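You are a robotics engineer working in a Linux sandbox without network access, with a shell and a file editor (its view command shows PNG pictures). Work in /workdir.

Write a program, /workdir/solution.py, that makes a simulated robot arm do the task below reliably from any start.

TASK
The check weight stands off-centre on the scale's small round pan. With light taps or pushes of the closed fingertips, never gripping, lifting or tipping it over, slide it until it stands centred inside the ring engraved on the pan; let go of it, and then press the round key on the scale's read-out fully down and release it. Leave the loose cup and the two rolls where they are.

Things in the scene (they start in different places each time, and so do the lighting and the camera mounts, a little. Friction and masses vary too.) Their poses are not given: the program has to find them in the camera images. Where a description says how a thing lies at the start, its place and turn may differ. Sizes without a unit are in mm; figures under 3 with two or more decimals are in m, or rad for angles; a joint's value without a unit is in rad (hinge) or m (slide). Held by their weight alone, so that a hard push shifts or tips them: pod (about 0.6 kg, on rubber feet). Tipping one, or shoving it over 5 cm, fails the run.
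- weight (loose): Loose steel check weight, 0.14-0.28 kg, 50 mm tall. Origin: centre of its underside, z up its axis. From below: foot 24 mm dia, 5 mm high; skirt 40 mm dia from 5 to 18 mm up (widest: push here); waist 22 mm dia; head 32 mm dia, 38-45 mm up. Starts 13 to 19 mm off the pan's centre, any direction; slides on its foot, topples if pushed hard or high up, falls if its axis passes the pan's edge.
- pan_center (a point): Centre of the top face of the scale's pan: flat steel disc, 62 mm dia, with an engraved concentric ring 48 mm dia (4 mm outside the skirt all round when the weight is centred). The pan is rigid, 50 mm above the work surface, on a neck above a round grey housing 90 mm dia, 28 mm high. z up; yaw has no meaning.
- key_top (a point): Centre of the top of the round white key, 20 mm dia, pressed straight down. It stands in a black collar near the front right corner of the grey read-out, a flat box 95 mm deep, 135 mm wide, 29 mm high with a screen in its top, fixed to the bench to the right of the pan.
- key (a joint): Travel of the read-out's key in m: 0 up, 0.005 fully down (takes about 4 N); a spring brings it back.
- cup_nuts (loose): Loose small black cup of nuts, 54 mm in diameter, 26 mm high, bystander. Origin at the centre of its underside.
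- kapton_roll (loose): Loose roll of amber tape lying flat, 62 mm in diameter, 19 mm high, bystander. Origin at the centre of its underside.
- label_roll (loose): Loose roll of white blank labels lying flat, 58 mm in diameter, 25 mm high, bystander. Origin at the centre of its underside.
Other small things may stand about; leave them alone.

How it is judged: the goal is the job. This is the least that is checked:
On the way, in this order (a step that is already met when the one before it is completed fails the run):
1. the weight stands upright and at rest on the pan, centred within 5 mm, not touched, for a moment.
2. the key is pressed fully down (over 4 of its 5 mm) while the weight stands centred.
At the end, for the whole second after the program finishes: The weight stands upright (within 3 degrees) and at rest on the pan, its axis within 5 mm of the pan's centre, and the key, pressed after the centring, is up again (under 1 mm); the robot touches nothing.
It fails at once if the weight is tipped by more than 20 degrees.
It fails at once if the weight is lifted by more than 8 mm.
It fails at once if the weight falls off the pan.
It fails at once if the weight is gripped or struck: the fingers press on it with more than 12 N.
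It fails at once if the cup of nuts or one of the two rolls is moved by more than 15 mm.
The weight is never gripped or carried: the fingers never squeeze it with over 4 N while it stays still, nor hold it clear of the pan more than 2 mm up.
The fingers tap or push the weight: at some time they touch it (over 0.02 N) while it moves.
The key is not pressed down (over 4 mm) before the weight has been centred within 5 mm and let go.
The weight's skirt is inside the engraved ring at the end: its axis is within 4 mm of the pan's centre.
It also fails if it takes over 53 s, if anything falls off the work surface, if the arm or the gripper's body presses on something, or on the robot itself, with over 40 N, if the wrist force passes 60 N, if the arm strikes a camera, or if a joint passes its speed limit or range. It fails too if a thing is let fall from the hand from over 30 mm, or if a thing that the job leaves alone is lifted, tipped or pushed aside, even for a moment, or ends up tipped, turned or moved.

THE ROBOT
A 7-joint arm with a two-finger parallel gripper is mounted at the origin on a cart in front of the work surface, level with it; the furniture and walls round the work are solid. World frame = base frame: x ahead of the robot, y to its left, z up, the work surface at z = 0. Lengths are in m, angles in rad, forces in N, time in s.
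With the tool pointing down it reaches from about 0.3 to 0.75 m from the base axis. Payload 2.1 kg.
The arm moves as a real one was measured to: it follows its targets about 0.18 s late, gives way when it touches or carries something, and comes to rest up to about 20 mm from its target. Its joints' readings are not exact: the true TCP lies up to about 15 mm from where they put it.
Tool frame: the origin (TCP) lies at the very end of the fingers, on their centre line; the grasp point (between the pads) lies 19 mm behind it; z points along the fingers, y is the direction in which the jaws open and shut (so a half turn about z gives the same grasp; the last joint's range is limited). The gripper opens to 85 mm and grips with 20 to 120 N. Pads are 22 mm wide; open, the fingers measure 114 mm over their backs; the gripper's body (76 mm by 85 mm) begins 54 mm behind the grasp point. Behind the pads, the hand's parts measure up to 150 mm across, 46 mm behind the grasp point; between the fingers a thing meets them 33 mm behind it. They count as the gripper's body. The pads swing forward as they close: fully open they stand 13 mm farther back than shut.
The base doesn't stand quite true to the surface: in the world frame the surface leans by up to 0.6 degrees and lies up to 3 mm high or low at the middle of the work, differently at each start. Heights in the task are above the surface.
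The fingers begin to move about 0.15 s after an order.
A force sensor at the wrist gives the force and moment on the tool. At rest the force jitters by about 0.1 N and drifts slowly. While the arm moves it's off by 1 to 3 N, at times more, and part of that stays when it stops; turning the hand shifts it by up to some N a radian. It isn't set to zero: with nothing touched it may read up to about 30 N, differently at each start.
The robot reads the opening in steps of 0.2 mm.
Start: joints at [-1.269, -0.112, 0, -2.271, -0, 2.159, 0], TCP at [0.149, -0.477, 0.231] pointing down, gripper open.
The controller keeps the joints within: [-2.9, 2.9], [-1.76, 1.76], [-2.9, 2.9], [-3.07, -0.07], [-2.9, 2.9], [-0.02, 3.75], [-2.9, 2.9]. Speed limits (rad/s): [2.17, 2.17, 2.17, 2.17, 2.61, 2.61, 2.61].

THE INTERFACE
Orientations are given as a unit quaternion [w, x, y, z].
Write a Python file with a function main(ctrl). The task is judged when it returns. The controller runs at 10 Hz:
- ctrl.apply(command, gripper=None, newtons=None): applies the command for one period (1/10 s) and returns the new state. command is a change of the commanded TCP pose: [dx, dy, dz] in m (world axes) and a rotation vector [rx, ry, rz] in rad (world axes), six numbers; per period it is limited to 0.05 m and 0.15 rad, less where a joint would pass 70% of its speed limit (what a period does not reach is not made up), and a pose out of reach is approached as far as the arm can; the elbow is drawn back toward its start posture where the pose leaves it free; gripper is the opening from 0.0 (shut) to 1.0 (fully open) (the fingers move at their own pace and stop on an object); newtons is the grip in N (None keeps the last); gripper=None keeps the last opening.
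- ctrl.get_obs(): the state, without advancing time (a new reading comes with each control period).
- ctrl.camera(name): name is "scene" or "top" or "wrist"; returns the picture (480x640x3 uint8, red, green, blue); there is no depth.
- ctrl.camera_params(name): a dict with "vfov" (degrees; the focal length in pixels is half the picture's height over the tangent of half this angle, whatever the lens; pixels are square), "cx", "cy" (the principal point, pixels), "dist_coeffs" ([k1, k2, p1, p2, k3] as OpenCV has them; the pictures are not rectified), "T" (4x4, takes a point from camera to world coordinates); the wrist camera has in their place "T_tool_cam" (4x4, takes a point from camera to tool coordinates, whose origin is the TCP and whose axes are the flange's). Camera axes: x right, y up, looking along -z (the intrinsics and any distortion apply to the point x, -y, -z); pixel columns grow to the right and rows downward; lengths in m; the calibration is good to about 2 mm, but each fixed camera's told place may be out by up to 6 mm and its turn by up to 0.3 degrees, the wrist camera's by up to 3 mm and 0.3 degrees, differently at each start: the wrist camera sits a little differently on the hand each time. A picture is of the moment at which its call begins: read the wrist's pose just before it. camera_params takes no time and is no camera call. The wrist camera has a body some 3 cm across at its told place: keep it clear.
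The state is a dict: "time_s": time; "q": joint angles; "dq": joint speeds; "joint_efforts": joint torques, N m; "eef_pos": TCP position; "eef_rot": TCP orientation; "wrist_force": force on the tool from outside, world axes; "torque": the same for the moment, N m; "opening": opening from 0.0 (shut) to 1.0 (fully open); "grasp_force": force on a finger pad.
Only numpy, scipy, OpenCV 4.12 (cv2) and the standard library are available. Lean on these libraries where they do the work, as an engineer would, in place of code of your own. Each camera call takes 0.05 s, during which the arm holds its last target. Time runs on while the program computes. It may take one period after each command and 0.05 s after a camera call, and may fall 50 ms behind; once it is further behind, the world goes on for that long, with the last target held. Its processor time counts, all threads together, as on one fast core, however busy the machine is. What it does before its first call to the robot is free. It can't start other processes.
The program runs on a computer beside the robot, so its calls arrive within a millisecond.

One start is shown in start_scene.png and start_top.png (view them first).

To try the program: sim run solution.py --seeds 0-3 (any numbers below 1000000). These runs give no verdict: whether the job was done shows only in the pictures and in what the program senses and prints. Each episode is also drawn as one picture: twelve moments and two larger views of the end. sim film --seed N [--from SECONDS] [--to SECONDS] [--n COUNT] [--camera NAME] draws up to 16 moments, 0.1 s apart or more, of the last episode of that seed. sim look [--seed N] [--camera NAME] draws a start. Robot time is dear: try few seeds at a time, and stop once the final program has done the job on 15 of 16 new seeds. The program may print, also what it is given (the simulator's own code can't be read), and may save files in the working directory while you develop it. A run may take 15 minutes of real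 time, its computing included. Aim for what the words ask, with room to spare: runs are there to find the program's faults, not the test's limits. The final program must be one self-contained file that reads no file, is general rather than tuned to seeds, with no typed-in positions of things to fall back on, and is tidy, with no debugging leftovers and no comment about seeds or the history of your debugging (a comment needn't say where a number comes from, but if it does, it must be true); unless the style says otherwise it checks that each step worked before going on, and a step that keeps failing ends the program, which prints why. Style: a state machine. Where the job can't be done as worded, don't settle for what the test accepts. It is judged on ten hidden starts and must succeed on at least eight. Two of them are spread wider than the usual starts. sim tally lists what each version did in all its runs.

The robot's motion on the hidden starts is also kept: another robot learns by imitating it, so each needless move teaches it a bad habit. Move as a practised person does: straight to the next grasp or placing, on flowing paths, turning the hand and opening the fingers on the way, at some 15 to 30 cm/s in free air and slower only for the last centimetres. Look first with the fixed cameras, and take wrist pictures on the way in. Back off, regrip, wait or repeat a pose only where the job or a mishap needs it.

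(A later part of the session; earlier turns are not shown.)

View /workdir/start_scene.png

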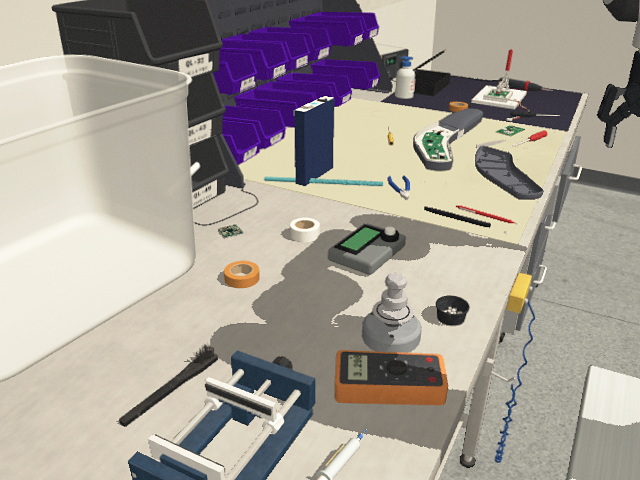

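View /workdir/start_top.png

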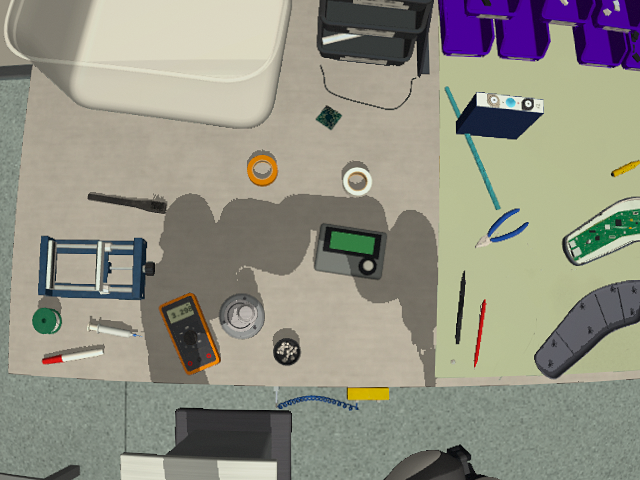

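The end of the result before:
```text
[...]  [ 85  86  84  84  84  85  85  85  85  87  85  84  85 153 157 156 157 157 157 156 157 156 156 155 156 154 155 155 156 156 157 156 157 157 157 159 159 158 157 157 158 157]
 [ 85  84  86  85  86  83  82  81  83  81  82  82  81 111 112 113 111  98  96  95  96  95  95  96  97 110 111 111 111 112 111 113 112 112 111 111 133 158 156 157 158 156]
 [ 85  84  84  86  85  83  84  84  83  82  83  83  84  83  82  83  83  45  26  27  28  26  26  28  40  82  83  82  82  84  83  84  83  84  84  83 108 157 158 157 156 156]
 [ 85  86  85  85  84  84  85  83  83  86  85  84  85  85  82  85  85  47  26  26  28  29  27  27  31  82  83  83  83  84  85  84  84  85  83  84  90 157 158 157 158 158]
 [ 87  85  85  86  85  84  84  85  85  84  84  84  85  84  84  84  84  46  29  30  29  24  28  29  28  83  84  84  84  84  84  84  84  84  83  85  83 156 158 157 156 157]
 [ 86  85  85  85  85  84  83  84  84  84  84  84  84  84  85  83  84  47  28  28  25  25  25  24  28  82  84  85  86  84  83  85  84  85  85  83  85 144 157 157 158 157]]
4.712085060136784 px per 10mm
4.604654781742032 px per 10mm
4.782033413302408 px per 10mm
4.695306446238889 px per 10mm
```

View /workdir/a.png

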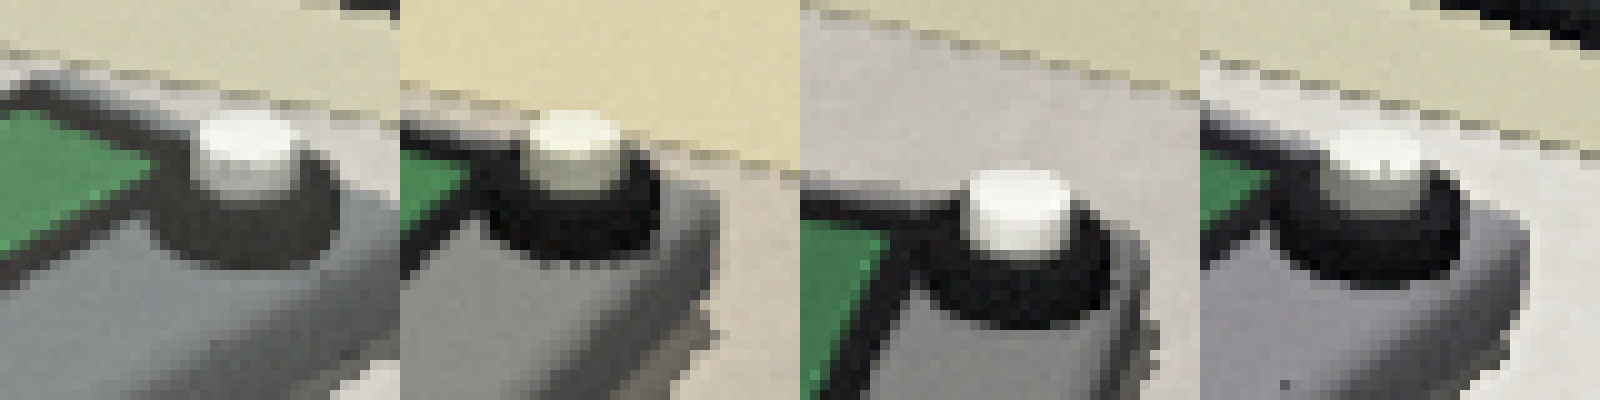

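```bash
cd /workdir; cat > solution.py <<'E'
"""Centre the check weight on the scale's pan with a fingertip push, then press the key.

The top camera finds the pan, the weight and the key.  The wrist camera then measures
them relative to the hand, which cancels the error of the joint readings.  The weight is
pushed with the side of the closed fingertips that faces the wrist camera, so that its
offset from the engraved ring is in view throughout the push.
"""
import cv2
import numpy as np
from scipy.optimize import least_squares
from scipy.spatial.transform import Rotation

cv2.setNumThreads(1)

# Sizes of the things (m).  The weight's heights are above the pan.
PAN_HEIGHT, PAN_RADIUS, RING_RADIUS = 0.050, 0.031, 0.024
HOUSING_RADIUS, HOUSING_SHOULDER = 0.0446, 0.022
SKIRT_RADIUS, SKIRT_LOW, SKIRT_HIGH = 0.020, 0.005, 0.018
HEAD_RADIUS, HEAD_LOW, HEAD_HIGH = 0.016, 0.038, 0.045
WAIST_RADIUS, WEIGHT_HEIGHT = 0.011, 0.050
KEY_HEIGHT, KEY_RADIUS, KEY_PROUD, KEY_TRAVEL = 0.045, 0.010, 0.008, 0.005
COLLAR_MID_RADIUS = 0.0144
PAD_HALF_WIDTH = 0.011

# The push.
TOUCH_DISTANCE = SKIRT_RADIUS + PAD_HALF_WIDTH   # TCP to the weight's axis in contact
TIP_HEIGHT = 0.009           # fingertips above the pan
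HOVER_HEIGHT = 0.095         # fingertips above the pan when passing over the weight
LEAN = np.radians(4)         # the tips lead, which keeps the knuckles off the weight's head
MAX_UPRIGHT_TURN = 2.70      # joint 7 beyond this is relieved by rolling the hand
MAX_ROLL = np.radians(24)
CENTRED = 0.0025             # accepted offset of the weight
PUSH_FORCE_LIMIT = 6.0
PRESS_FORCE = 7.5

FAST, MEDIUM, SLOW = 0.27, 0.15, 0.025           # m/s
MAX_TRIES = 3
TIME_LIMIT = 50.0
UP = np.array([0.0, 0.0, 1.0])


class Failure(Exception):
    """A step cannot be done; the text says why."""


def norm(v):
    return float(np.linalg.norm(v))


def limited(v, size):
    return v * min(1.0, size / max(norm(v), 1e-12))


def wrapped(angle):
    return (angle + np.pi) % (2 * np.pi) - np.pi


def heading(v):
    return np.arctan2(v[1], v[0])


def level(angle):
    """Horizontal unit vector(s) at the given heading(s)."""
    return np.stack([np.cos(angle), np.sin(angle), np.zeros_like(angle)], -1)


# ---------------------------------------------------------------- vision

class View:
    """A picture with its camera model."""

    def __init__(self, image, params, pose):
        self.image = image
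        self.origin = pose[:3, 3]
        self.axes = pose[:3, :3] * [1, -1, -1]
        self.focal = image.shape[0] / 2 / np.tan(np.radians(params["vfov"]) / 2)
        self.centre = np.array([params["cx"], params["cy"]])
        self.distortion = np.asarray(params["dist_coeffs"], float)

    def project(self, points):
        """Pixels of an array of world points (radial distortion)."""
        local = (points - self.origin) @ self.axes
        flat = local[..., :2] / np.maximum(local[..., 2:], 1e-3)
        r2 = np.minimum(flat[..., :1] ** 2 + flat[..., 1:] ** 2, 2.0)
        k1, k2, _, _, k3 = self.distortion
        scale = self.focal * (1 + r2 * (k1 + r2 * (k2 + r2 * k3)))
        return (self.centre + flat * scale).astype(np.float32)

    def at_height(self, points, z):
        """Where the lines of sight through the points meet the level z."""
        rays = points - self.origin
        return self.origin + rays * (z - self.origin[2]) / rays[..., 2:]

    def sample(self, points):
        """Colours at a 2-D array of world points."""
        return cv2.remap(self.image, self.project(points), None, cv2.INTER_LINEAR,
                         borderMode=cv2.BORDER_REPLICATE).astype(np.float32)

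    def sees(self, point, margin):
        u, v = self.project(point)
        return margin < u < self.image.shape[1] - margin and margin < v < self.image.shape[0] - margin


def grid(centre, half, step):
    """A level square of world points."""
    ticks = np.arange(-round(half / step), round(half / step) + 1) * step
    x, y = np.meshgrid(ticks, ticks, indexing="ij")
    return centre + np.dstack([x, y, np.zeros_like(x)])


def peak(scores):
    return np.unravel_index(scores.argmax(), scores.shape)


def polar(half):
    """Radius and angle of each cell of a filter kernel."""
    y, x = np.mgrid[-half:half + 1, -half:half + 1]
    return np.hypot(x, y), np.arctan2(y, x)


def edge_field(image, floor):
    """Edge directions as (cos, sin) of twice their angle.

    Faint edges count nearly as much as strong ones, down to a gradient of `floor`.
    """
    smooth = cv2.GaussianBlur(image.astype(np.float32), (0, 0), 0.8)
    gx = cv2.Sobel(smooth, -1, 1, 0, scale=1 / 8)
    gy = cv2.Sobel(smooth, -1, 0, 1, scale=1 / 8)
    xx, yy, xy = (cv2.transform(p, np.full((1, 3), 1 / 3)) for p in (gx * gx, gy * gy, gx * gy))
    strongest = cv2.dilate(xx + yy, np.ones((3, 3), np.uint8)) + floor ** 2
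    return np.dstack([(xx - yy) / strongest, 2 * xy / strongest])


def dark_lines(grey, width):
    """How much darker than both its sides each pixel of a thin line is (0 to 1)."""
    closed = cv2.morphologyEx(grey, cv2.MORPH_CLOSE,
                              cv2.getStructuringElement(cv2.MORPH_ELLIPSE, (width, width)))
    return (closed - grey) / (closed + 5)


def find_ring(view, guess, reach, line_width):
    """Coarse centre of the engraved ring, and its mean darkness."""
    step = 0.001
    points = grid(guess, reach + RING_RADIUS + 0.004, step)
    dark = dark_lines(view.sample(points).mean(2), line_width)
    radius, _ = polar(round(RING_RADIUS / step) + 4)
    kernel = np.exp(-0.5 * ((radius - RING_RADIUS / step) / 1.2) ** 2).astype(np.float32)
    scores = cv2.matchTemplate(dark, kernel / kernel.sum(), cv2.TM_CCORR)
    return grid(guess, reach, step)[peak(scores)], float(scores.max())


def fit_ring(view, guess):
    """The pan's centre from a close picture of the ring, whose size gives the height."""
    centre = guess
    spokes = level(np.linspace(0, 2 * np.pi, 90, endpoint=False))
    for reach in (0.005, 0.003):
        radii = RING_RADIUS + np.arange(-reach, reach + 1e-6, 0.0002)
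        grey = view.sample(centre + spokes[:, None] * radii[:, None]).mean(2)
        sides = np.minimum(grey[:, :3].mean(1), grey[:, -3:].mean(1))[:, None]
        lowest = grey.min(1, keepdims=True)
        dark = np.clip((sides - grey) / (sides - lowest + 1e-3) - 0.3, 0, 0.4) / 0.4
        width = dark.sum(1) * 0.0002
        good = (lowest < 0.7 * sides)[:, 0] & (width > 0.001) & (width < 0.003)
        if good.sum() < 25:
            return None
        marks = centre + spokes[good] * (dark[good] @ radii / dark[good].sum(1))[:, None]
        fit = least_squares(
            lambda c: np.linalg.norm(view.at_height(marks, c[2]) - c, axis=1) - RING_RADIUS,
            centre, loss="cauchy", f_scale=0.0003, x_scale=0.001, gtol=None, max_nfev=12)
        centre = fit.x
    return centre if (np.abs(fit.fun) < 0.0004).sum() >= 25 else None


def weight_outline(view, base):
    """Visible rim points of a weight standing at `base`, and their tangents."""
    spokes = level(np.linspace(0, 2 * np.pi, 48, endpoint=False))
    discs = ((HEAD_RADIUS, HEAD_LOW), (HEAD_RADIUS, HEAD_HIGH), (WAIST_RADIUS, 0.028))
    points, tangents = [], []
    for radius, height, sides in ((HEAD_RADIUS, HEAD_LOW, [True]), (HEAD_RADIUS, HEAD_HIGH, [False]),
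                                  (SKIRT_RADIUS, SKIRT_LOW, [True]),
                                  (SKIRT_RADIUS, SKIRT_HIGH, [True, False])):
        rim = base + spokes * radius + UP * height
        facing = ((view.origin - rim) * spokes).sum(1) > 0
        visible = np.isin(facing, sides)
        if height < HEAD_LOW:
            for disc_radius, z in discs:
                crossing = view.at_height(rim, base[2] + z) - base
                visible &= np.hypot(crossing[:, 0], crossing[:, 1]) > disc_radius
        points.append(rim[visible])
        tangents.append(np.cross(UP, spokes[visible]))
    return np.vstack(points), np.vstack(tangents)


def fit_weight(view, pan, guess, reach, floor):
    """The weight's offset from the pan's centre, and the share of its outline that was found."""
    corners = view.project(np.stack([grid(pan + UP * z, 0.05, 0.05) for z in (0, WEIGHT_HEIGHT)]))
    low = np.maximum(corners.reshape(-1, 2).min(0), 0).astype(int)
    high = corners.reshape(-1, 2).max(0).astype(int)
    crop = view.image[low[1]:high[1], low[0]:high[0]]
    edges = edge_field(crop, floor)

    # The ring is nearly the skirt's size, so its edges are blanked out.
    pixel = norm(pan - view.origin) / view.focal
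    ring = view.project(pan + RING_RADIUS * level(np.linspace(0, 2 * np.pi, 64))) - low
    band = cv2.polylines(np.zeros(crop.shape[:2], np.uint8), [np.round(ring).astype(np.int32)],
                         False, 1, int(0.002 / pixel) + 2)
    edges[band > 0] *= 0.3

    offset = guess
    for half, step in ((reach, 0.0007), (0.001, 0.0002)):
        points, tangents = weight_outline(view, pan + offset)
        along = view.project(points + 0.001 * tangents) - view.project(points)
        twice = 2 * np.arctan2(along[:, 1], along[:, 0])
        expected = -np.stack([np.cos(twice), np.sin(twice)], 1)
        shifts = grid(np.zeros(3), half, step).reshape(-1, 3)
        shifts = shifts[np.linalg.norm(offset + shifts, axis=1) < 0.024]
        pixels = view.project(points + shifts[:, None]) - low.astype(np.float32)
        scores = np.einsum("spk,pk->s", cv2.remap(edges, pixels, None, cv2.INTER_LINEAR), expected)
        offset = offset + shifts[scores.argmax()]
    return offset, float(scores.max()) / len(points)


def find_scale(view, area):
    """The pan's centre in the top view: a circle of the housing's size with the ring above it."""
    step = norm(area[0, 1] - area[0, 0])
    edges = edge_field(view.sample(area + UP * HOUSING_SHOULDER), 2.5)
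    radius, angle = polar(round(HOUSING_RADIUS / step) + 4)
    rim = np.exp(-0.5 * ((radius - HOUSING_RADIUS / step) / 0.8) ** 2)
    rim /= rim.sum()
    scores = (cv2.filter2D(edges[..., 0], -1, rim * np.cos(2 * angle))
              + cv2.filter2D(edges[..., 1], -1, rim * np.sin(2 * angle)))
    candidates = []
    for _ in range(5):
        row, column = peak(scores)
        pan, darkness = find_ring(view, area[row, column] + UP * PAN_HEIGHT, 0.004, 7)
        candidates.append((scores[row, column] ** 2 * min(darkness, 0.06), pan))
        cv2.circle(scores, (int(column), int(row)), 12, 0, -1)
    return max(candidates, key=lambda c: c[0])


def find_key(view, area):
    """The key's top, a white disc with black all round it, and the contrast between the two."""
    step = norm(area[0, 1] - area[0, 0])
    middle = area + UP * (KEY_HEIGHT - KEY_PROUD / 2)
    grey = view.sample(middle).min(2)
    radius = polar(round(COLLAR_MID_RADIUS / step) + 1)[0] * step
    white = cv2.erode(grey, (radius < 0.62 * KEY_RADIUS).astype(np.uint8))
    black = cv2.dilate(grey, (np.abs(radius - COLLAR_MID_RADIUS) < 0.55 * step).astype(np.uint8))
    contrast = (white - black) / (white + black + 20)
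    best = contrast > contrast.max() - 0.05
    _, blobs = cv2.connectedComponents(best.astype(np.uint8))
    centre = middle[blobs == blobs[peak(contrast)]].mean(0)
    return centre + UP * KEY_PROUD / 2, float(contrast.max())


# ---------------------------------------------------------------- motion

def hand_rotation(yaw, lean=0.0, roll=0.0):
    """Pointing down with the tool's x axis at `yaw`; the camera is on the other side."""
    return Rotation.from_euler("xyz", [np.pi + roll, lean, yaw])


class Arm:
    """Smooth moves toward goals that may change, with feedback against joint friction.

    The hand's attitude is (yaw, lean, roll).  Yaw is not wrapped, so it also says which
    way round the wrist turns.
    """

    ACCELERATION, TURN_ACCELERATION, TURN_SPEED = 0.55, 2.5, 1.25
    DELAYS = np.array([0.10, 0.185, 0.27])      # the arm follows the mean of these past targets
    GAIN, INTEGRAL_GAIN = 0.6, 3.0

    def __init__(self, ctrl):
        self.ctrl = ctrl
        self.read(ctrl.get_obs())
        yaw = heading(self.rotation.apply([1, 0, 0]))
        self.reference = np.r_[self.position, yaw, 0.0, 0.0]
        self.velocity = np.zeros(6)
        self.trim = np.zeros(6)
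        self.commanded = (self.position, self.rotation)
        self.history = [np.r_[self.time, self.reference]]
        self.period = 0.1

    def read(self, state):
        self.time = state["time_s"]
        self.position = np.array(state["eef_pos"])
        self.rotation = Rotation.from_quat(np.roll(state["eef_rot"], -1))
        self.force = np.array(state["wrist_force"])
        self.opening = state["opening"]

    def pose(self):
        pose = np.eye(4)
        pose[:3, :3], pose[:3, 3] = self.rotation.as_matrix(), self.position
        return pose

    def tracking_error(self):
        past = np.array(self.history[-8:])
        due = np.array([np.interp(self.time - self.DELAYS, past[:, 0], column).mean()
                        for column in past[:, 1:].T])
        return np.r_[due[:3] - self.position,
                     (hand_rotation(*due[3:]) * self.rotation.inv()).as_rotvec()]

    def step(self, position, attitude, speed, braking=5.0):
        """One period toward the goal; near it the speed is `braking` times the distance left."""
        dt = self.period
        left = np.r_[position, attitude] - self.reference
        for part, top, rate, gain in ((slice(0, 3), speed, self.ACCELERATION, braking),
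                                      (slice(3, 6), self.TURN_SPEED, self.TURN_ACCELERATION, 5.0)):
            wanted = limited(left[part] * gain, min(top, np.sqrt(1.2 * rate * norm(left[part]))))
            self.velocity[part] += limited(wanted - self.velocity[part], rate * dt)
        self.velocity[3:] = limited(self.velocity[3:], 0.135 / dt)
        self.reference += self.velocity * dt

        # The delay model is only good at low speed, so the feedback fades at high speed.
        error = self.tracking_error()
        error = np.r_[limited(error[:3], 0.005), limited(error[3:], 0.025)]
        error /= 1 + (norm(self.velocity[:3]) / 0.15) ** 2 + (norm(self.velocity[3:]) / 0.5) ** 2
        self.trim += self.INTEGRAL_GAIN * dt * error
        self.trim = np.r_[limited(self.trim[:3], 0.025), limited(self.trim[3:], 0.06)]
        push = self.trim + self.GAIN * error

        last_position, last_rotation = self.commanded
        shift = limited(self.reference[:3] + push[:3] - last_position, 0.049)
        target = Rotation.from_rotvec(push[3:]) * hand_rotation(*self.reference[3:])
        turn = limited((target * last_rotation.inv()).as_rotvec(), 0.148)
        self.commanded = (last_position + shift, Rotation.from_rotvec(turn) * last_rotation)
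        before = self.time
        self.read(self.ctrl.apply(np.r_[shift, turn], gripper=0.0))
        self.period = float(np.clip(self.time - before, 0.1, 0.15))
        self.history.append(np.r_[self.time, self.reference])

    def reverse(self, direction):
        """Stop at once and take up the joints' friction for a move along `direction`."""
        self.reference[:3] += direction * max(0.0, (self.position - self.reference[:3]) @ direction)
        self.velocity[:] = 0
        self.trim[:3] += direction * (0.004 - self.trim[:3] @ direction)
        self.history = [np.r_[self.time, self.reference]]


# ---------------------------------------------------------------- the job

class Job:
    """The state machine.  Each state is a method that returns the next state."""

    def __init__(self, ctrl):
        self.ctrl = ctrl
        self.arm = Arm(ctrl)
        self.wrist = ctrl.camera_params("wrist")
        self.pan = None             # centre of the pan's top
        self.offset = None          # from there to the weight's axis
        self.key = None             # centre of the key's top
        self.key_from_pan = None
        self.yaw = None             # heading of the offset, which the hand takes for the push
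        self.tracking = False
        self.tries = {}

    def run(self):
        state = self.survey
        while state is not None:
            state = state()

    def periods(self, seconds, what):
        """Yields until the step's time is up, which is a failure."""
        end = min(self.arm.time + seconds, TIME_LIMIT)
        while self.arm.time < end:
            yield
        raise Failure("ran out of time while " + what)

    def retry(self, state, why):
        self.tries[why] = self.tries.get(why, 0) + 1
        if self.tries[why] >= MAX_TRIES:
            raise Failure(why)
        print("trying again:", why)
        return state

    # -- measuring

    def wrist_view(self):
        pose = self.arm.pose() @ self.wrist["T_tool_cam"]
        return View(self.ctrl.camera("wrist"), self.wrist, pose)

    def watch_scale(self):
        """Updates the pan and the weight from a wrist picture; says whether both were seen."""
        view = self.wrist_view()
        if not view.sees(self.pan, 50):
            return False
        guess = self.pan if self.tracking else find_ring(view, self.pan, 0.028, 7)[0]
        pan = fit_ring(view, guess)
        was_tracking, self.tracking = self.tracking, False
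        if pan is None or norm(pan - self.pan) > 0.04:
            return False
        self.pan = pan
        offset, found = fit_weight(view, pan, self.offset, 0.006 if was_tracking else 0.02, 0.8)
        self.tracking = found > 0.25
        if self.tracking:
            self.offset = offset
        return self.tracking

    def watch_key(self):
        """Updates the key from a wrist picture; says whether it was seen."""
        area = grid(self.key - UP * KEY_HEIGHT, 0.035, 0.0007)
        key, contrast = find_key(self.wrist_view(), area)
        seen = contrast > 0.2 and norm(key - self.key) < 0.02
        if seen:
            self.key = key
        return seen

    # -- geometry of the push

    def choose_yaw(self):
        """Takes the offset's heading, on the side that keeps joint 7 within half a turn."""
        bearing = heading(self.pan)
        self.yaw = bearing + wrapped(heading(self.offset) - bearing)

    def follow_yaw(self, share=1.0):
        self.yaw += share * wrapped(heading(self.offset) - self.yaw)
        if abs(self.yaw - heading(self.pan)) > np.pi + 0.3:
            self.choose_yaw()

    def push_pose(self, gap, height):
        """TCP and attitude with the pads `gap` behind the skirt and `height` above the pan."""
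        position = self.pan + self.offset + level(self.yaw) * (TOUCH_DISTANCE + gap) + UP * height
        middle = self.pan + level(self.yaw) * (TOUCH_DISTANCE + 0.01)
        turn = self.yaw - heading(middle)

        # Rolling about the push direction leaves the pushing face as it is and unwinds
        # joint 7 by `relief` radians per radian, less the more the arm is stretched.
        relief = np.interp(norm(middle[:2]), [0.42, 0.60, 0.72], [2.0, 1.42, 1.0])
        roll = min(max(abs(turn) - MAX_UPRIGHT_TURN, 0.0) / relief, MAX_ROLL)
        reachable = MAX_UPRIGHT_TURN + 0.1 + MAX_ROLL * relief
        yaw = heading(middle) + np.clip(turn, -reachable, reachable)
        lean = LEAN * np.interp(norm(middle[:2]), [0.72, 0.76], [1.0, 0.0])
        return position, np.array([yaw, lean, np.sign(turn) * roll])

    def gap(self):
        return (self.arm.position - self.pan - self.offset) @ level(self.yaw) - TOUCH_DISTANCE

    # -- states

    def survey(self):
        """Finds the scale, the weight and the key with the top camera."""
        params = self.ctrl.camera_params("top")
        view = View(self.ctrl.camera("top"), params, params["T"])
        area = grid(np.zeros(3), 0.6, 0.002)[:301] + [0.85, 0.0, 0.0]      # what the arm can reach
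        quality, self.pan = find_scale(view, area)
        self.key, contrast = find_key(view, area)
        if quality < 0.004 or contrast < 0.2:
            return self.retry(self.survey, "the scale or its key is not to be seen from above")
        self.key_from_pan = self.key - self.pan
        self.offset, _ = fit_weight(view, self.pan, np.zeros(3), 0.021, 3.0)
        self.choose_yaw()
        return self.approach

    def approach(self):
        """Flies to above the start of the push, closing the fingers and turning on the way."""
        arm, seen = self.arm, False
        for _ in self.periods(9, "looking for the ring and the weight with the wrist camera"):
            position, attitude = self.push_pose(0.022, HOVER_HEIGHT)
            distance = norm(position - arm.reference[:3])
            turn = norm(attitude - arm.reference[3:])
            if seen and distance < 0.04 and turn < 0.3:
                break
            arm.step(position, attitude, np.clip(arm.TURN_SPEED * distance / (turn + 1e-6), MEDIUM, FAST))
            if distance < 0.07 and turn < 0.6 and self.watch_scale():
                seen = True
                self.follow_yaw()
        if arm.opening > 0.05:
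            raise Failure("the fingers did not close")
        return self.descend

    def descend(self):
        """Comes down behind the weight on a slant that runs out into the push."""
        arm = self.arm
        for _ in self.periods(7, "lining up behind the weight"):
            above = arm.position[2] - self.pan[2] - TIP_HEIGHT
            position, attitude = self.push_pose(np.clip(0.008 + 0.3 * above, 0.008, 0.022), TIP_HEIGHT)
            aside = abs((position - arm.position) @ np.cross(UP, level(self.yaw)))
            turn = norm(attitude - arm.reference[3:])
            if abs(above) < 0.003 and aside < 0.003 and turn < 0.03 and self.tracking:
                return self.push
            if above > WEIGHT_HEIGHT - TIP_HEIGHT and self.gap() < 0.006:
                position[2] = self.pan[2] + WEIGHT_HEIGHT + 0.025
            arm.step(position, attitude, MEDIUM, braking=3.5)
            if self.watch_scale():
                self.follow_yaw(0.6)

    def push(self):
        """Slides the weight toward the centre, slowing as the pictures show it arriving."""
        arm, blind = self.arm, 0
        rest_force = arm.force
        for _ in self.periods(8, "pushing the weight"):
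            back = level(self.yaw)
            left = self.offset @ back
            if left < 0.0006 or blind > 2 or norm(arm.force - rest_force) > PUSH_FORCE_LIMIT:
                return self.let_go
            position, attitude = self.push_pose(0.0, TIP_HEIGHT)
            advance = left + max(self.gap() - 0.004, 0.0) + 0.0005
            position += back * ((arm.position - position) @ back - advance)
            arm.step(position, attitude, SLOW, braking=2.5)
            blind = 0 if self.watch_scale() else blind + 1
            if not blind and left > 0.007:
                self.follow_yaw(0.3)

    def let_go(self):
        """Draws back and up from the weight, checking on the way where it stands."""
        arm, offsets = self.arm, []
        back, start = level(self.yaw), arm.position
        attitude = arm.reference[3:].copy()
        arm.reverse(back)
        for _ in self.periods(5, "checking the weight after the push"):
            clear = (arm.position - start) @ back > 0.003
            if arm.position[2] > self.pan[2] + WEIGHT_HEIGHT and len(offsets) >= 2:
                break
            rise = HOVER_HEIGHT - TIP_HEIGHT if clear else 0.008
            arm.step(start + back * 0.018 + UP * rise, attitude, MEDIUM)
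            if self.watch_scale() and clear:
                offsets.append(self.offset)
        self.offset = np.median(offsets, axis=0)
        print("weight is %.1f mm off centre" % (1000 * norm(self.offset)))
        if norm(self.offset) > CENTRED:
            self.choose_yaw()
            return self.retry(self.approach, "the weight is not centred")
        self.key = self.pan + self.key_from_pan
        return self.go_to_key

    def key_attitude(self):
        """Upright, and turned no more than joint 7's range asks."""
        bearing = heading(self.key)
        turn = np.clip(self.arm.reference[3] - bearing, -MAX_UPRIGHT_TURN, MAX_UPRIGHT_TURN)
        return np.array([bearing + turn, 0.0, 0.0])

    def go_to_key(self):
        """Arcs over the weight to above the key, finding it with the wrist camera."""
        arm, attitude, seen = self.arm, self.key_attitude(), False
        for _ in self.periods(6, "looking for the key with the wrist camera"):
            distance = norm((self.key - arm.reference[:3])[:2])
            if seen and distance < 0.025:
                return self.press
            position = self.key + UP * 0.07
            if norm((arm.reference[:3] - self.pan)[:2]) < 0.07:
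                position[2] += distance * 0.25
            arm.step(position, attitude, FAST)
            if distance < 0.06:
                seen = self.watch_key() or seen

    def press(self):
        """Comes down on the key and presses until it stops against a force well over its spring's."""
        arm, attitude = self.arm, self.key_attitude()
        for _ in self.periods(4, "coming down to the key"):
            above = arm.position[2] - self.key[2]
            if above < 0.016 and norm((self.key - arm.position)[:2]) < 0.004:
                break
            arm.step(self.key + UP * 0.005, attitude, MEDIUM, braking=4.0)
            if above > 0.045:
                self.watch_key()

        rest_force, untouched = arm.force[2], arm.position[2]
        for _ in self.periods(4, "pressing the key"):
            height = arm.position[2]
            arm.step(self.key - UP * 0.04, attitude, SLOW)
            load = arm.force[2] - rest_force
            if load < 1.5:
                untouched = arm.position[2]
            stopped = load > PRESS_FORCE and height - arm.position[2] < 0.0005
            if stopped or load > 2 * PRESS_FORCE or arm.position[2] < self.key[2] - 0.018:
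                break
        travel = untouched - arm.position[2]
        print("key went down %.1f mm under %.1f N" % (1000 * travel, load))
        pressed = load > PRESS_FORCE and travel > 0.6 * KEY_TRAVEL
        return lambda: self.release(pressed)

    def release(self, pressed):
        """Lifts off the key and stops clear of everything."""
        arm, attitude = self.arm, self.key_attitude()
        arm.reverse(UP)
        for _ in self.periods(3, "lifting off the key"):
            arm.step(self.key + UP * 0.04, attitude, MEDIUM)
            if arm.position[2] > self.key[2] + 0.034:
                break
        return None if pressed else self.retry(self.go_to_key, "the key did not go fully down")


def main(ctrl):
    try:
        Job(ctrl).run()
        print("done")
    except Failure as failure:
        print("stopped:", failure)
E
cat > t1.py <<'E'
import pickle,time,glob,sys
from solution import *
np.set_printoptions(precision=1,suppress=True,linewidth=200)
def draw(v,pan,off,half,size=400):
    u=v.project(pan+UP*.02); s=size/(2*half); o=np.round(u)-half
    im=cv2.warpAffine(v.image,np.array([[s,0,-o[0]*s],[0,s,-o[1]*s]]),(size,size),flags=cv2.INTER_CUBIC)
    im=np.clip(im*(230/np.percentile(im,85)),0,255).astype(np.uint8)
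    for P,c in ((weight_outline(v,pan+off)[0],(255,0,0)),(pan+RING_RADIUS*level(np.linspace(0,6.28,30)),(0,255,0))):
        for p in (v.project(P)-o)*s: cv2.circle(im,(int(round(p[0])),int(round(p[1]))),1,c,-1)
    return im
def sheet(ims,n,name='a.png'):
    ims=ims+[ims[0]*0]*(-len(ims)%n); cv2.imwrite(name,np.vstack([np.hstack(ims[i:i+n]) for i in range(0,len(ims),n)])[:,:,::-1])
area = grid(np.zeros(3), 0.6, 0.002)[:301] + [0.85, 0.0, 0.0]
if __name__=='__main__':
  ims=[]
  for i in range(12):
    D=pickle.load(open('d/f%d.pk'%i,'rb'));v=View(D['top'],D['top_p'],D['top_p']['T'])
    t=time.time();q,pan=find_scale(v,area);k,c=find_key(v,area);off,f=fit_weight(v,pan,np.zeros(3),.021,3.)
    print(i,'%.4f %.2f %.2f'%(q,c,f),pan*1e3,k*1e3,off*1e3,'%.1f %.0f'%(norm(off)*1e3,np.degrees(heading(off))),'%.2f'%(time.time()-t)); ims.append(draw(v,pan,off,30))
  D=pickle.load(open('d/e0.pk','rb'))
  def V(o,im):
    T=np.eye(4);T[:3,:3]=Rotation.from_quat(o['eef_rot'],scalar_first=True).as_matrix();T[:3,3]=o['eef_pos'];return View(im,D['wp'],T@D['wp']['T_tool_cam'])
  for n,(o,im) in enumerate(D['I'][:8]):
    v=V(o,im);t=time.time();g,d=find_ring(v,np.r_[D['pan'],.05],.028,7);p=fit_ring(v,g);t1=time.time();off,f=fit_weight(v,p,np.array([.01,0,0]),.02,.8)
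    print(g*1e3,p*1e3,off*1e3,round(f,2),t1-t,time.time()-t1)
    if n<4: ims.append(draw(v,p,off,110))
  for o,im in D['I'][8:]: print(find_key(V(o,im),grid(np.r_[D['key'],.013],.035,.0007))[0]*1e3,find_key(V(o,im),grid(np.r_[D['key'],.013],.035,.0007))[1])
  sheet(ims,4)
E
python3 t1.py
```

View /workdir/a.png

```text
0 0.0155 0.56 0.32 [ 571. -182.   50.] [ 481. -375.   45.] [12.1 -3.2  0. ] 12.5 -15 0.09
1 0.0154 0.62 0.32 [678. -82.  50.] [ 562. -382.   45.] [11.4 -1.2  0. ] 11.5 -6 0.09
2 0.0125 0.64 0.26 [646. -53.  50.] [ 471.3 -342.7   45. ] [12.3  3.7  0. ] 12.8 17 0.07
3 0.0200 0.45 0.43 [ 508. -203.   50.] [ 468. -378.   45.] [-14.3  -8.9   0. ] 16.8 -148 0.07
4 0.0163 0.59 0.40 [554. -46.  50.] [ 609. -348.   45.] [10.3  5.6  0. ] 11.7 29 0.07
5 0.0177 0.44 0.39 [ 659. -123.   50.] [ 410. -392.   45.] [-5.8 14.7  0. ] 15.8 112 0.07
6 0.0211 0.44 0.32 [ 540. -103.   50.] [ 510. -408.   45.] [-5.1 15.6  0. ] 16.4 108 0.08
7 0.0165 0.53 0.38 [593. -48.  50.] [ 423.3 -321.3   45. ] [ 3.  14.7  0. ] 15.0 78 0.07
8 0.0177 0.51 0.30 [622. -19.  50.] [ 381. -386.   45.] [ 10.5 -13.8   0. ] 17.3 -53 0.07
9 0.0217 0.56 0.30 [ 524. -121.   50.] [ 426. -295.   45.] [  8.4 -17.3   0. ] 19.2 -64 0.08
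10 0.0161 0.48 0.32 [567. -13.  50.] [ 409.3 -362.7   45. ] [ 9.5 11.7  0. ] 15.1 51 0.07
11 0.0149 0.59 0.30 [ 527. -110.   50.] [ 598.7 -376.7   45. ] [15.   0.9  0. ] 15.0 3 0.08
[ 573. -193.   50.] [ 573.3 -192.4   62.7] [13.7 -1.1  0. ] 0.35 0.007855653762817383 0.019574403762817383
[ 572. -190.   50.] [ 573.2 -190.5   62.8] [13.7 -1.2  0. ] 0.3 0.006078481674194336 0.0176999568939209
[ 570. -191.   50.] [ 573.2 -190.5   63. ] [13.7 -0.9  0. ] 0.29 0.006319284439086914 0.016168594360351562
[ 571. -191.   50.] [ 573.2 -190.3   62.9] [13.7 -0.9  0. ] 0.31 0.005838632583618164 0.01670050621032715
[ 572. -191.   50.] [ 573.6 -190.1   63.3] [14.  -2.1  0. ] 0.32 0.0062713623046875 0.019204139709472656
[ 572. -190.   50.] [ 573.3 -190.1   63. ] [13.9 -0.8  0. ] 0.31 0.0058078765869140625 0.0177764892578125
[ 572. -190.   50.] [ 573.3 -190.6   63. ] [13.7 -1.1  0. ] 0.33 0.005961894989013672 0.016965627670288086
[ 572. -190.   50.] [ 573.3 -190.3   63. ] [13.7 -1.2  0. ] 0.32 0.0061779022216796875 0.01843404769897461
[ 480.4 -385.3   58. ] 0.5364238619804382
[ 478.2 -386.1   58. ] 0.0717703327536583
```

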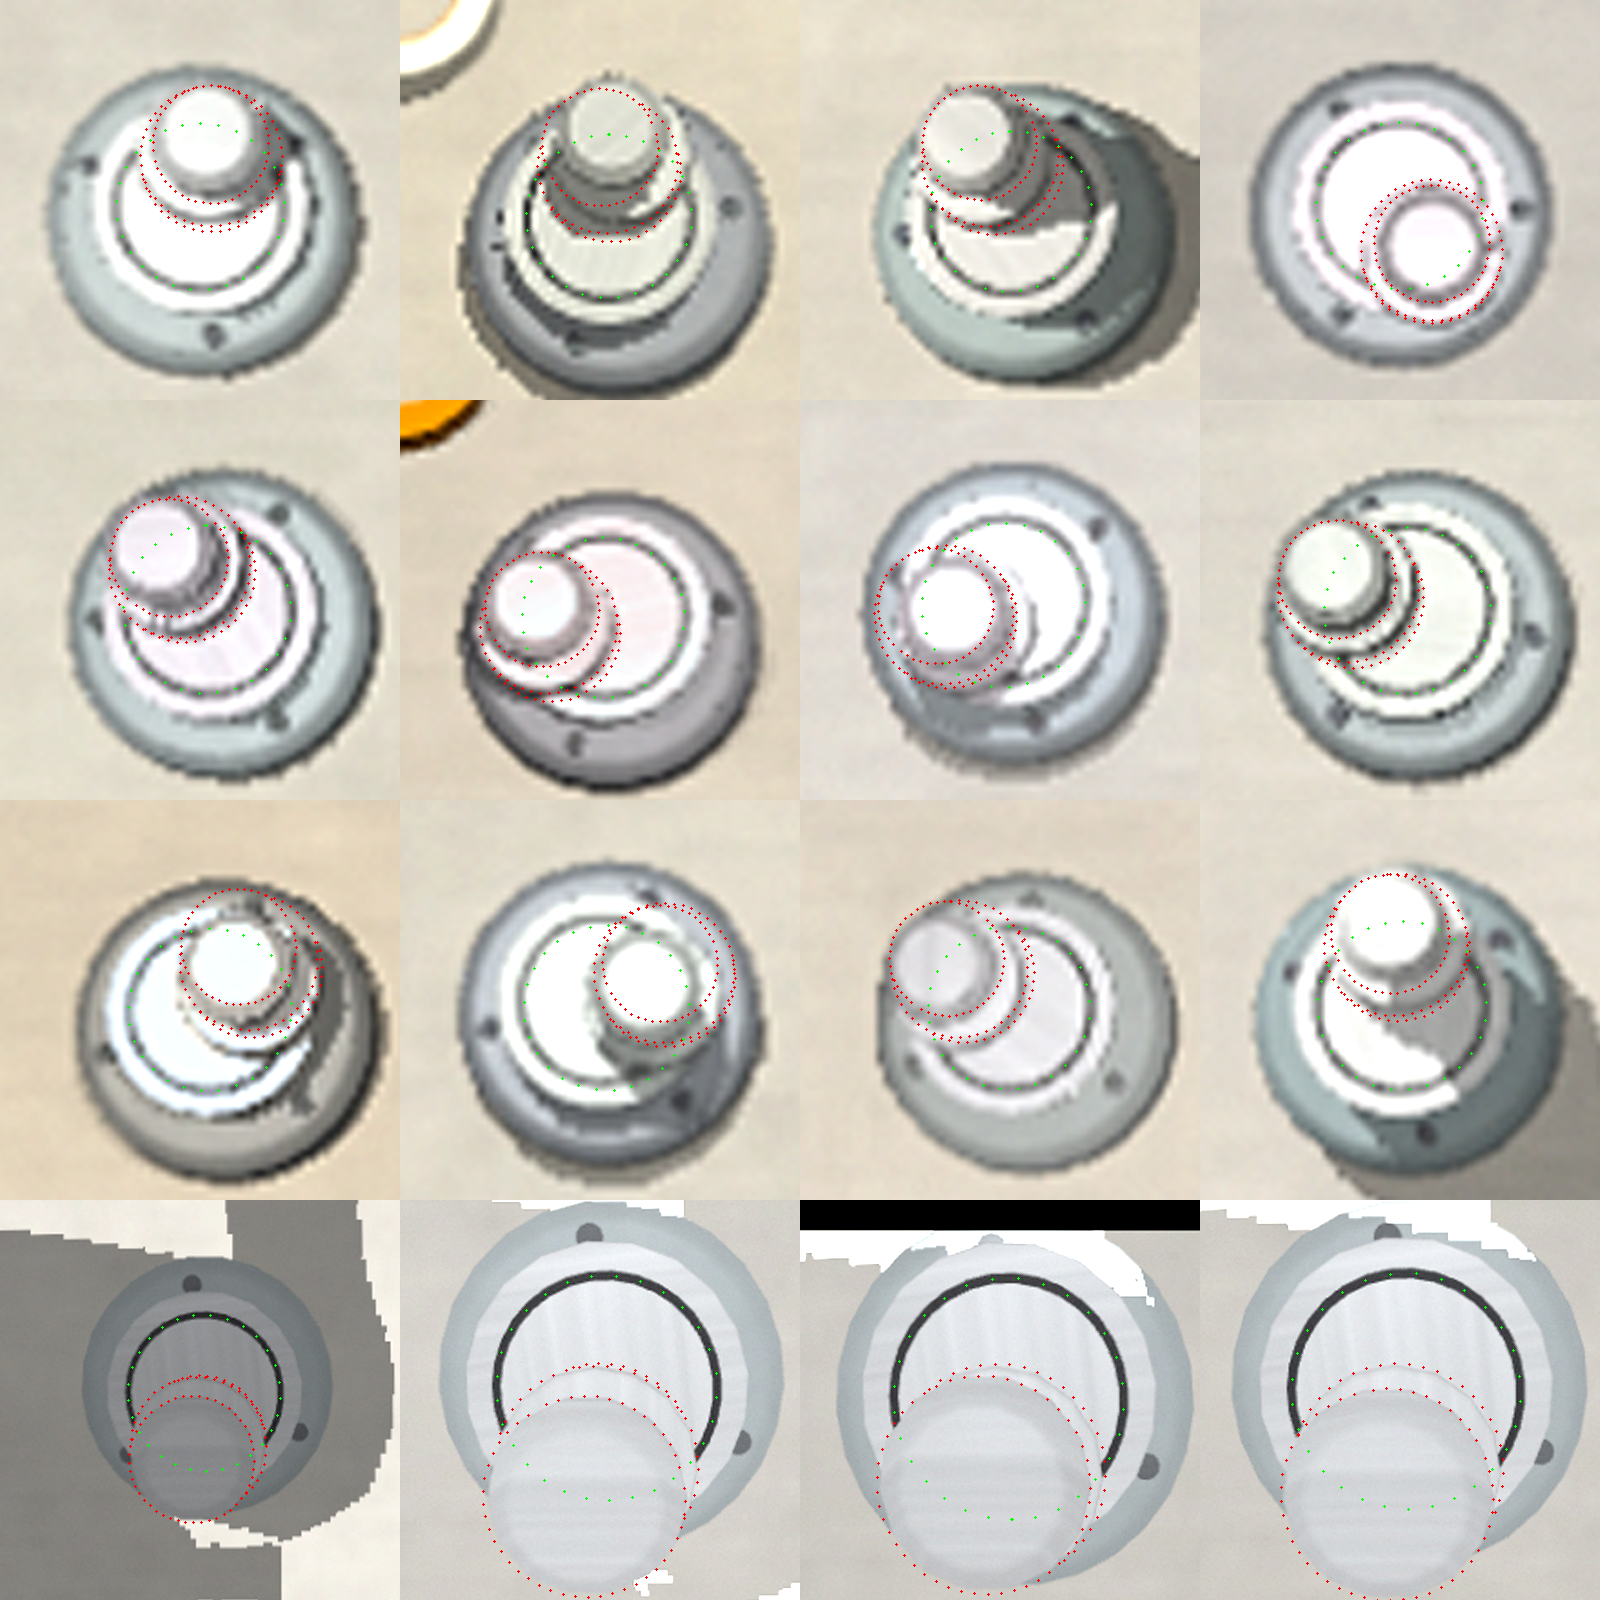

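```bash
cd /workdir; cat > t2.py <<'E'
from t1 import *
np.set_printoptions(precision=2)
D=pickle.load(open('d/e0.pk','rb'))
def V(o,im):
    T=np.eye(4);T[:3,:3]=Rotation.from_quat(o['eef_rot'],scalar_first=True).as_matrix();T[:3,3]=o['eef_pos'];return View(im,D['wp'],T@D['wp']['T_tool_cam'])
vs=[V(*x) for x in D['I'][:8]]; ps=[fit_ring(v,np.array([.573,-.191,.063])) for v in vs]; E=[edge_field(v.image,.8) for v in vs]
def sc(off,r,z,a0,a1):
    s=0
    for v,p,e in zip(vs,ps,E):
        sp=level(np.radians(np.linspace(a0,a1,60)));P=p+off+sp*r+UP*z;t=v.project(P+.001*np.cross(UP,sp))-v.project(P);tw=2*np.arctan2(t[:,1],t[:,0])
        s+=(cv2.remap(e,v.project(P[None]),None,1)[0]*-np.c_[np.cos(tw),np.sin(tw)]).sum(1).mean()
    return s/8
import itertools
for name,z,a,rs in (('headlow',.038,(90,270),np.arange(15,16.6,.2)),('headhigh',.045,(-90,90),np.arange(15,16.6,.2)),('top',.05,(0,360),np.arange(11,14.6,.3)),('skirt',.018,(110,250),np.arange(19,20.6,.2))):
    best=max((sc(np.array([x,y,0])*1e-3,r*1e-3,z,*a),x,y,r) for x in np.arange(12.4,15,.3) for y in np.arange(-2.4,0,.3) for r in rs);print(name,np.round(best,2))
ims=[]
for i in (1,3,5,6,8,9,10,11):
    F=pickle.load(open('d/f%d.pk'%i,'rb'));v=View(F['top'],F['top_p'],F['top_p']['T']);s=View(F['scene'],F['scene_p'],F['scene_p']['T'])
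    pan=find_scale(v,area)[1];p,d=find_ring(s,pan,.025,9);off,f=fit_weight(s,p,np.zeros(3),.021,3.);print(i,(p-pan)*1e3,d,off*1e3,f);ims.append(draw(s,p,off,45))
sheet(ims,4)
E
python3 t2.py
```

View /workdir/a.png

```text
headlow [ 0.47 14.2  -1.2  16.6 ]
headhigh [ 0.45 13.3  -0.9  15.8 ]
top [ 0.39 13.3  -0.6  11.9 ]
skirt [ 0.45 14.2  -1.2  19.4 ]
1 [3. 0. 0.] 0.2174171805381775 [16.1 -5.4  0. ] 0.23971592296253552
3 [2. 8. 0.] 0.2210199385881424 [-15.4  -7.7   0. ] 0.29432063059763863
5 [ 8. -2.  0.] 0.13013605773448944 [-5.6 18.4  0. ] 0.2607869156846055
6 [10. -5.  0.] 0.142843559384346 [-8.4  7.7  0. ] 0.2296093680641868
8 [ 7. -2.  0.] 0.25804591178894043 [  4.7 -14.9   0. ] 0.270279480530335
9 [-9.  4.  0.] 0.24466510117053986 [ -0.7 -15.4   0. ] 0.2471726504239169
10 [ 1. -5.  0.] 0.16693177819252014 [ 7.7 12.1  0. ] 0.31524127613414415
11 [3. 4. 0.] 0.23005160689353943 [18.  -0.9  0. ] 0.2890914023459495
```

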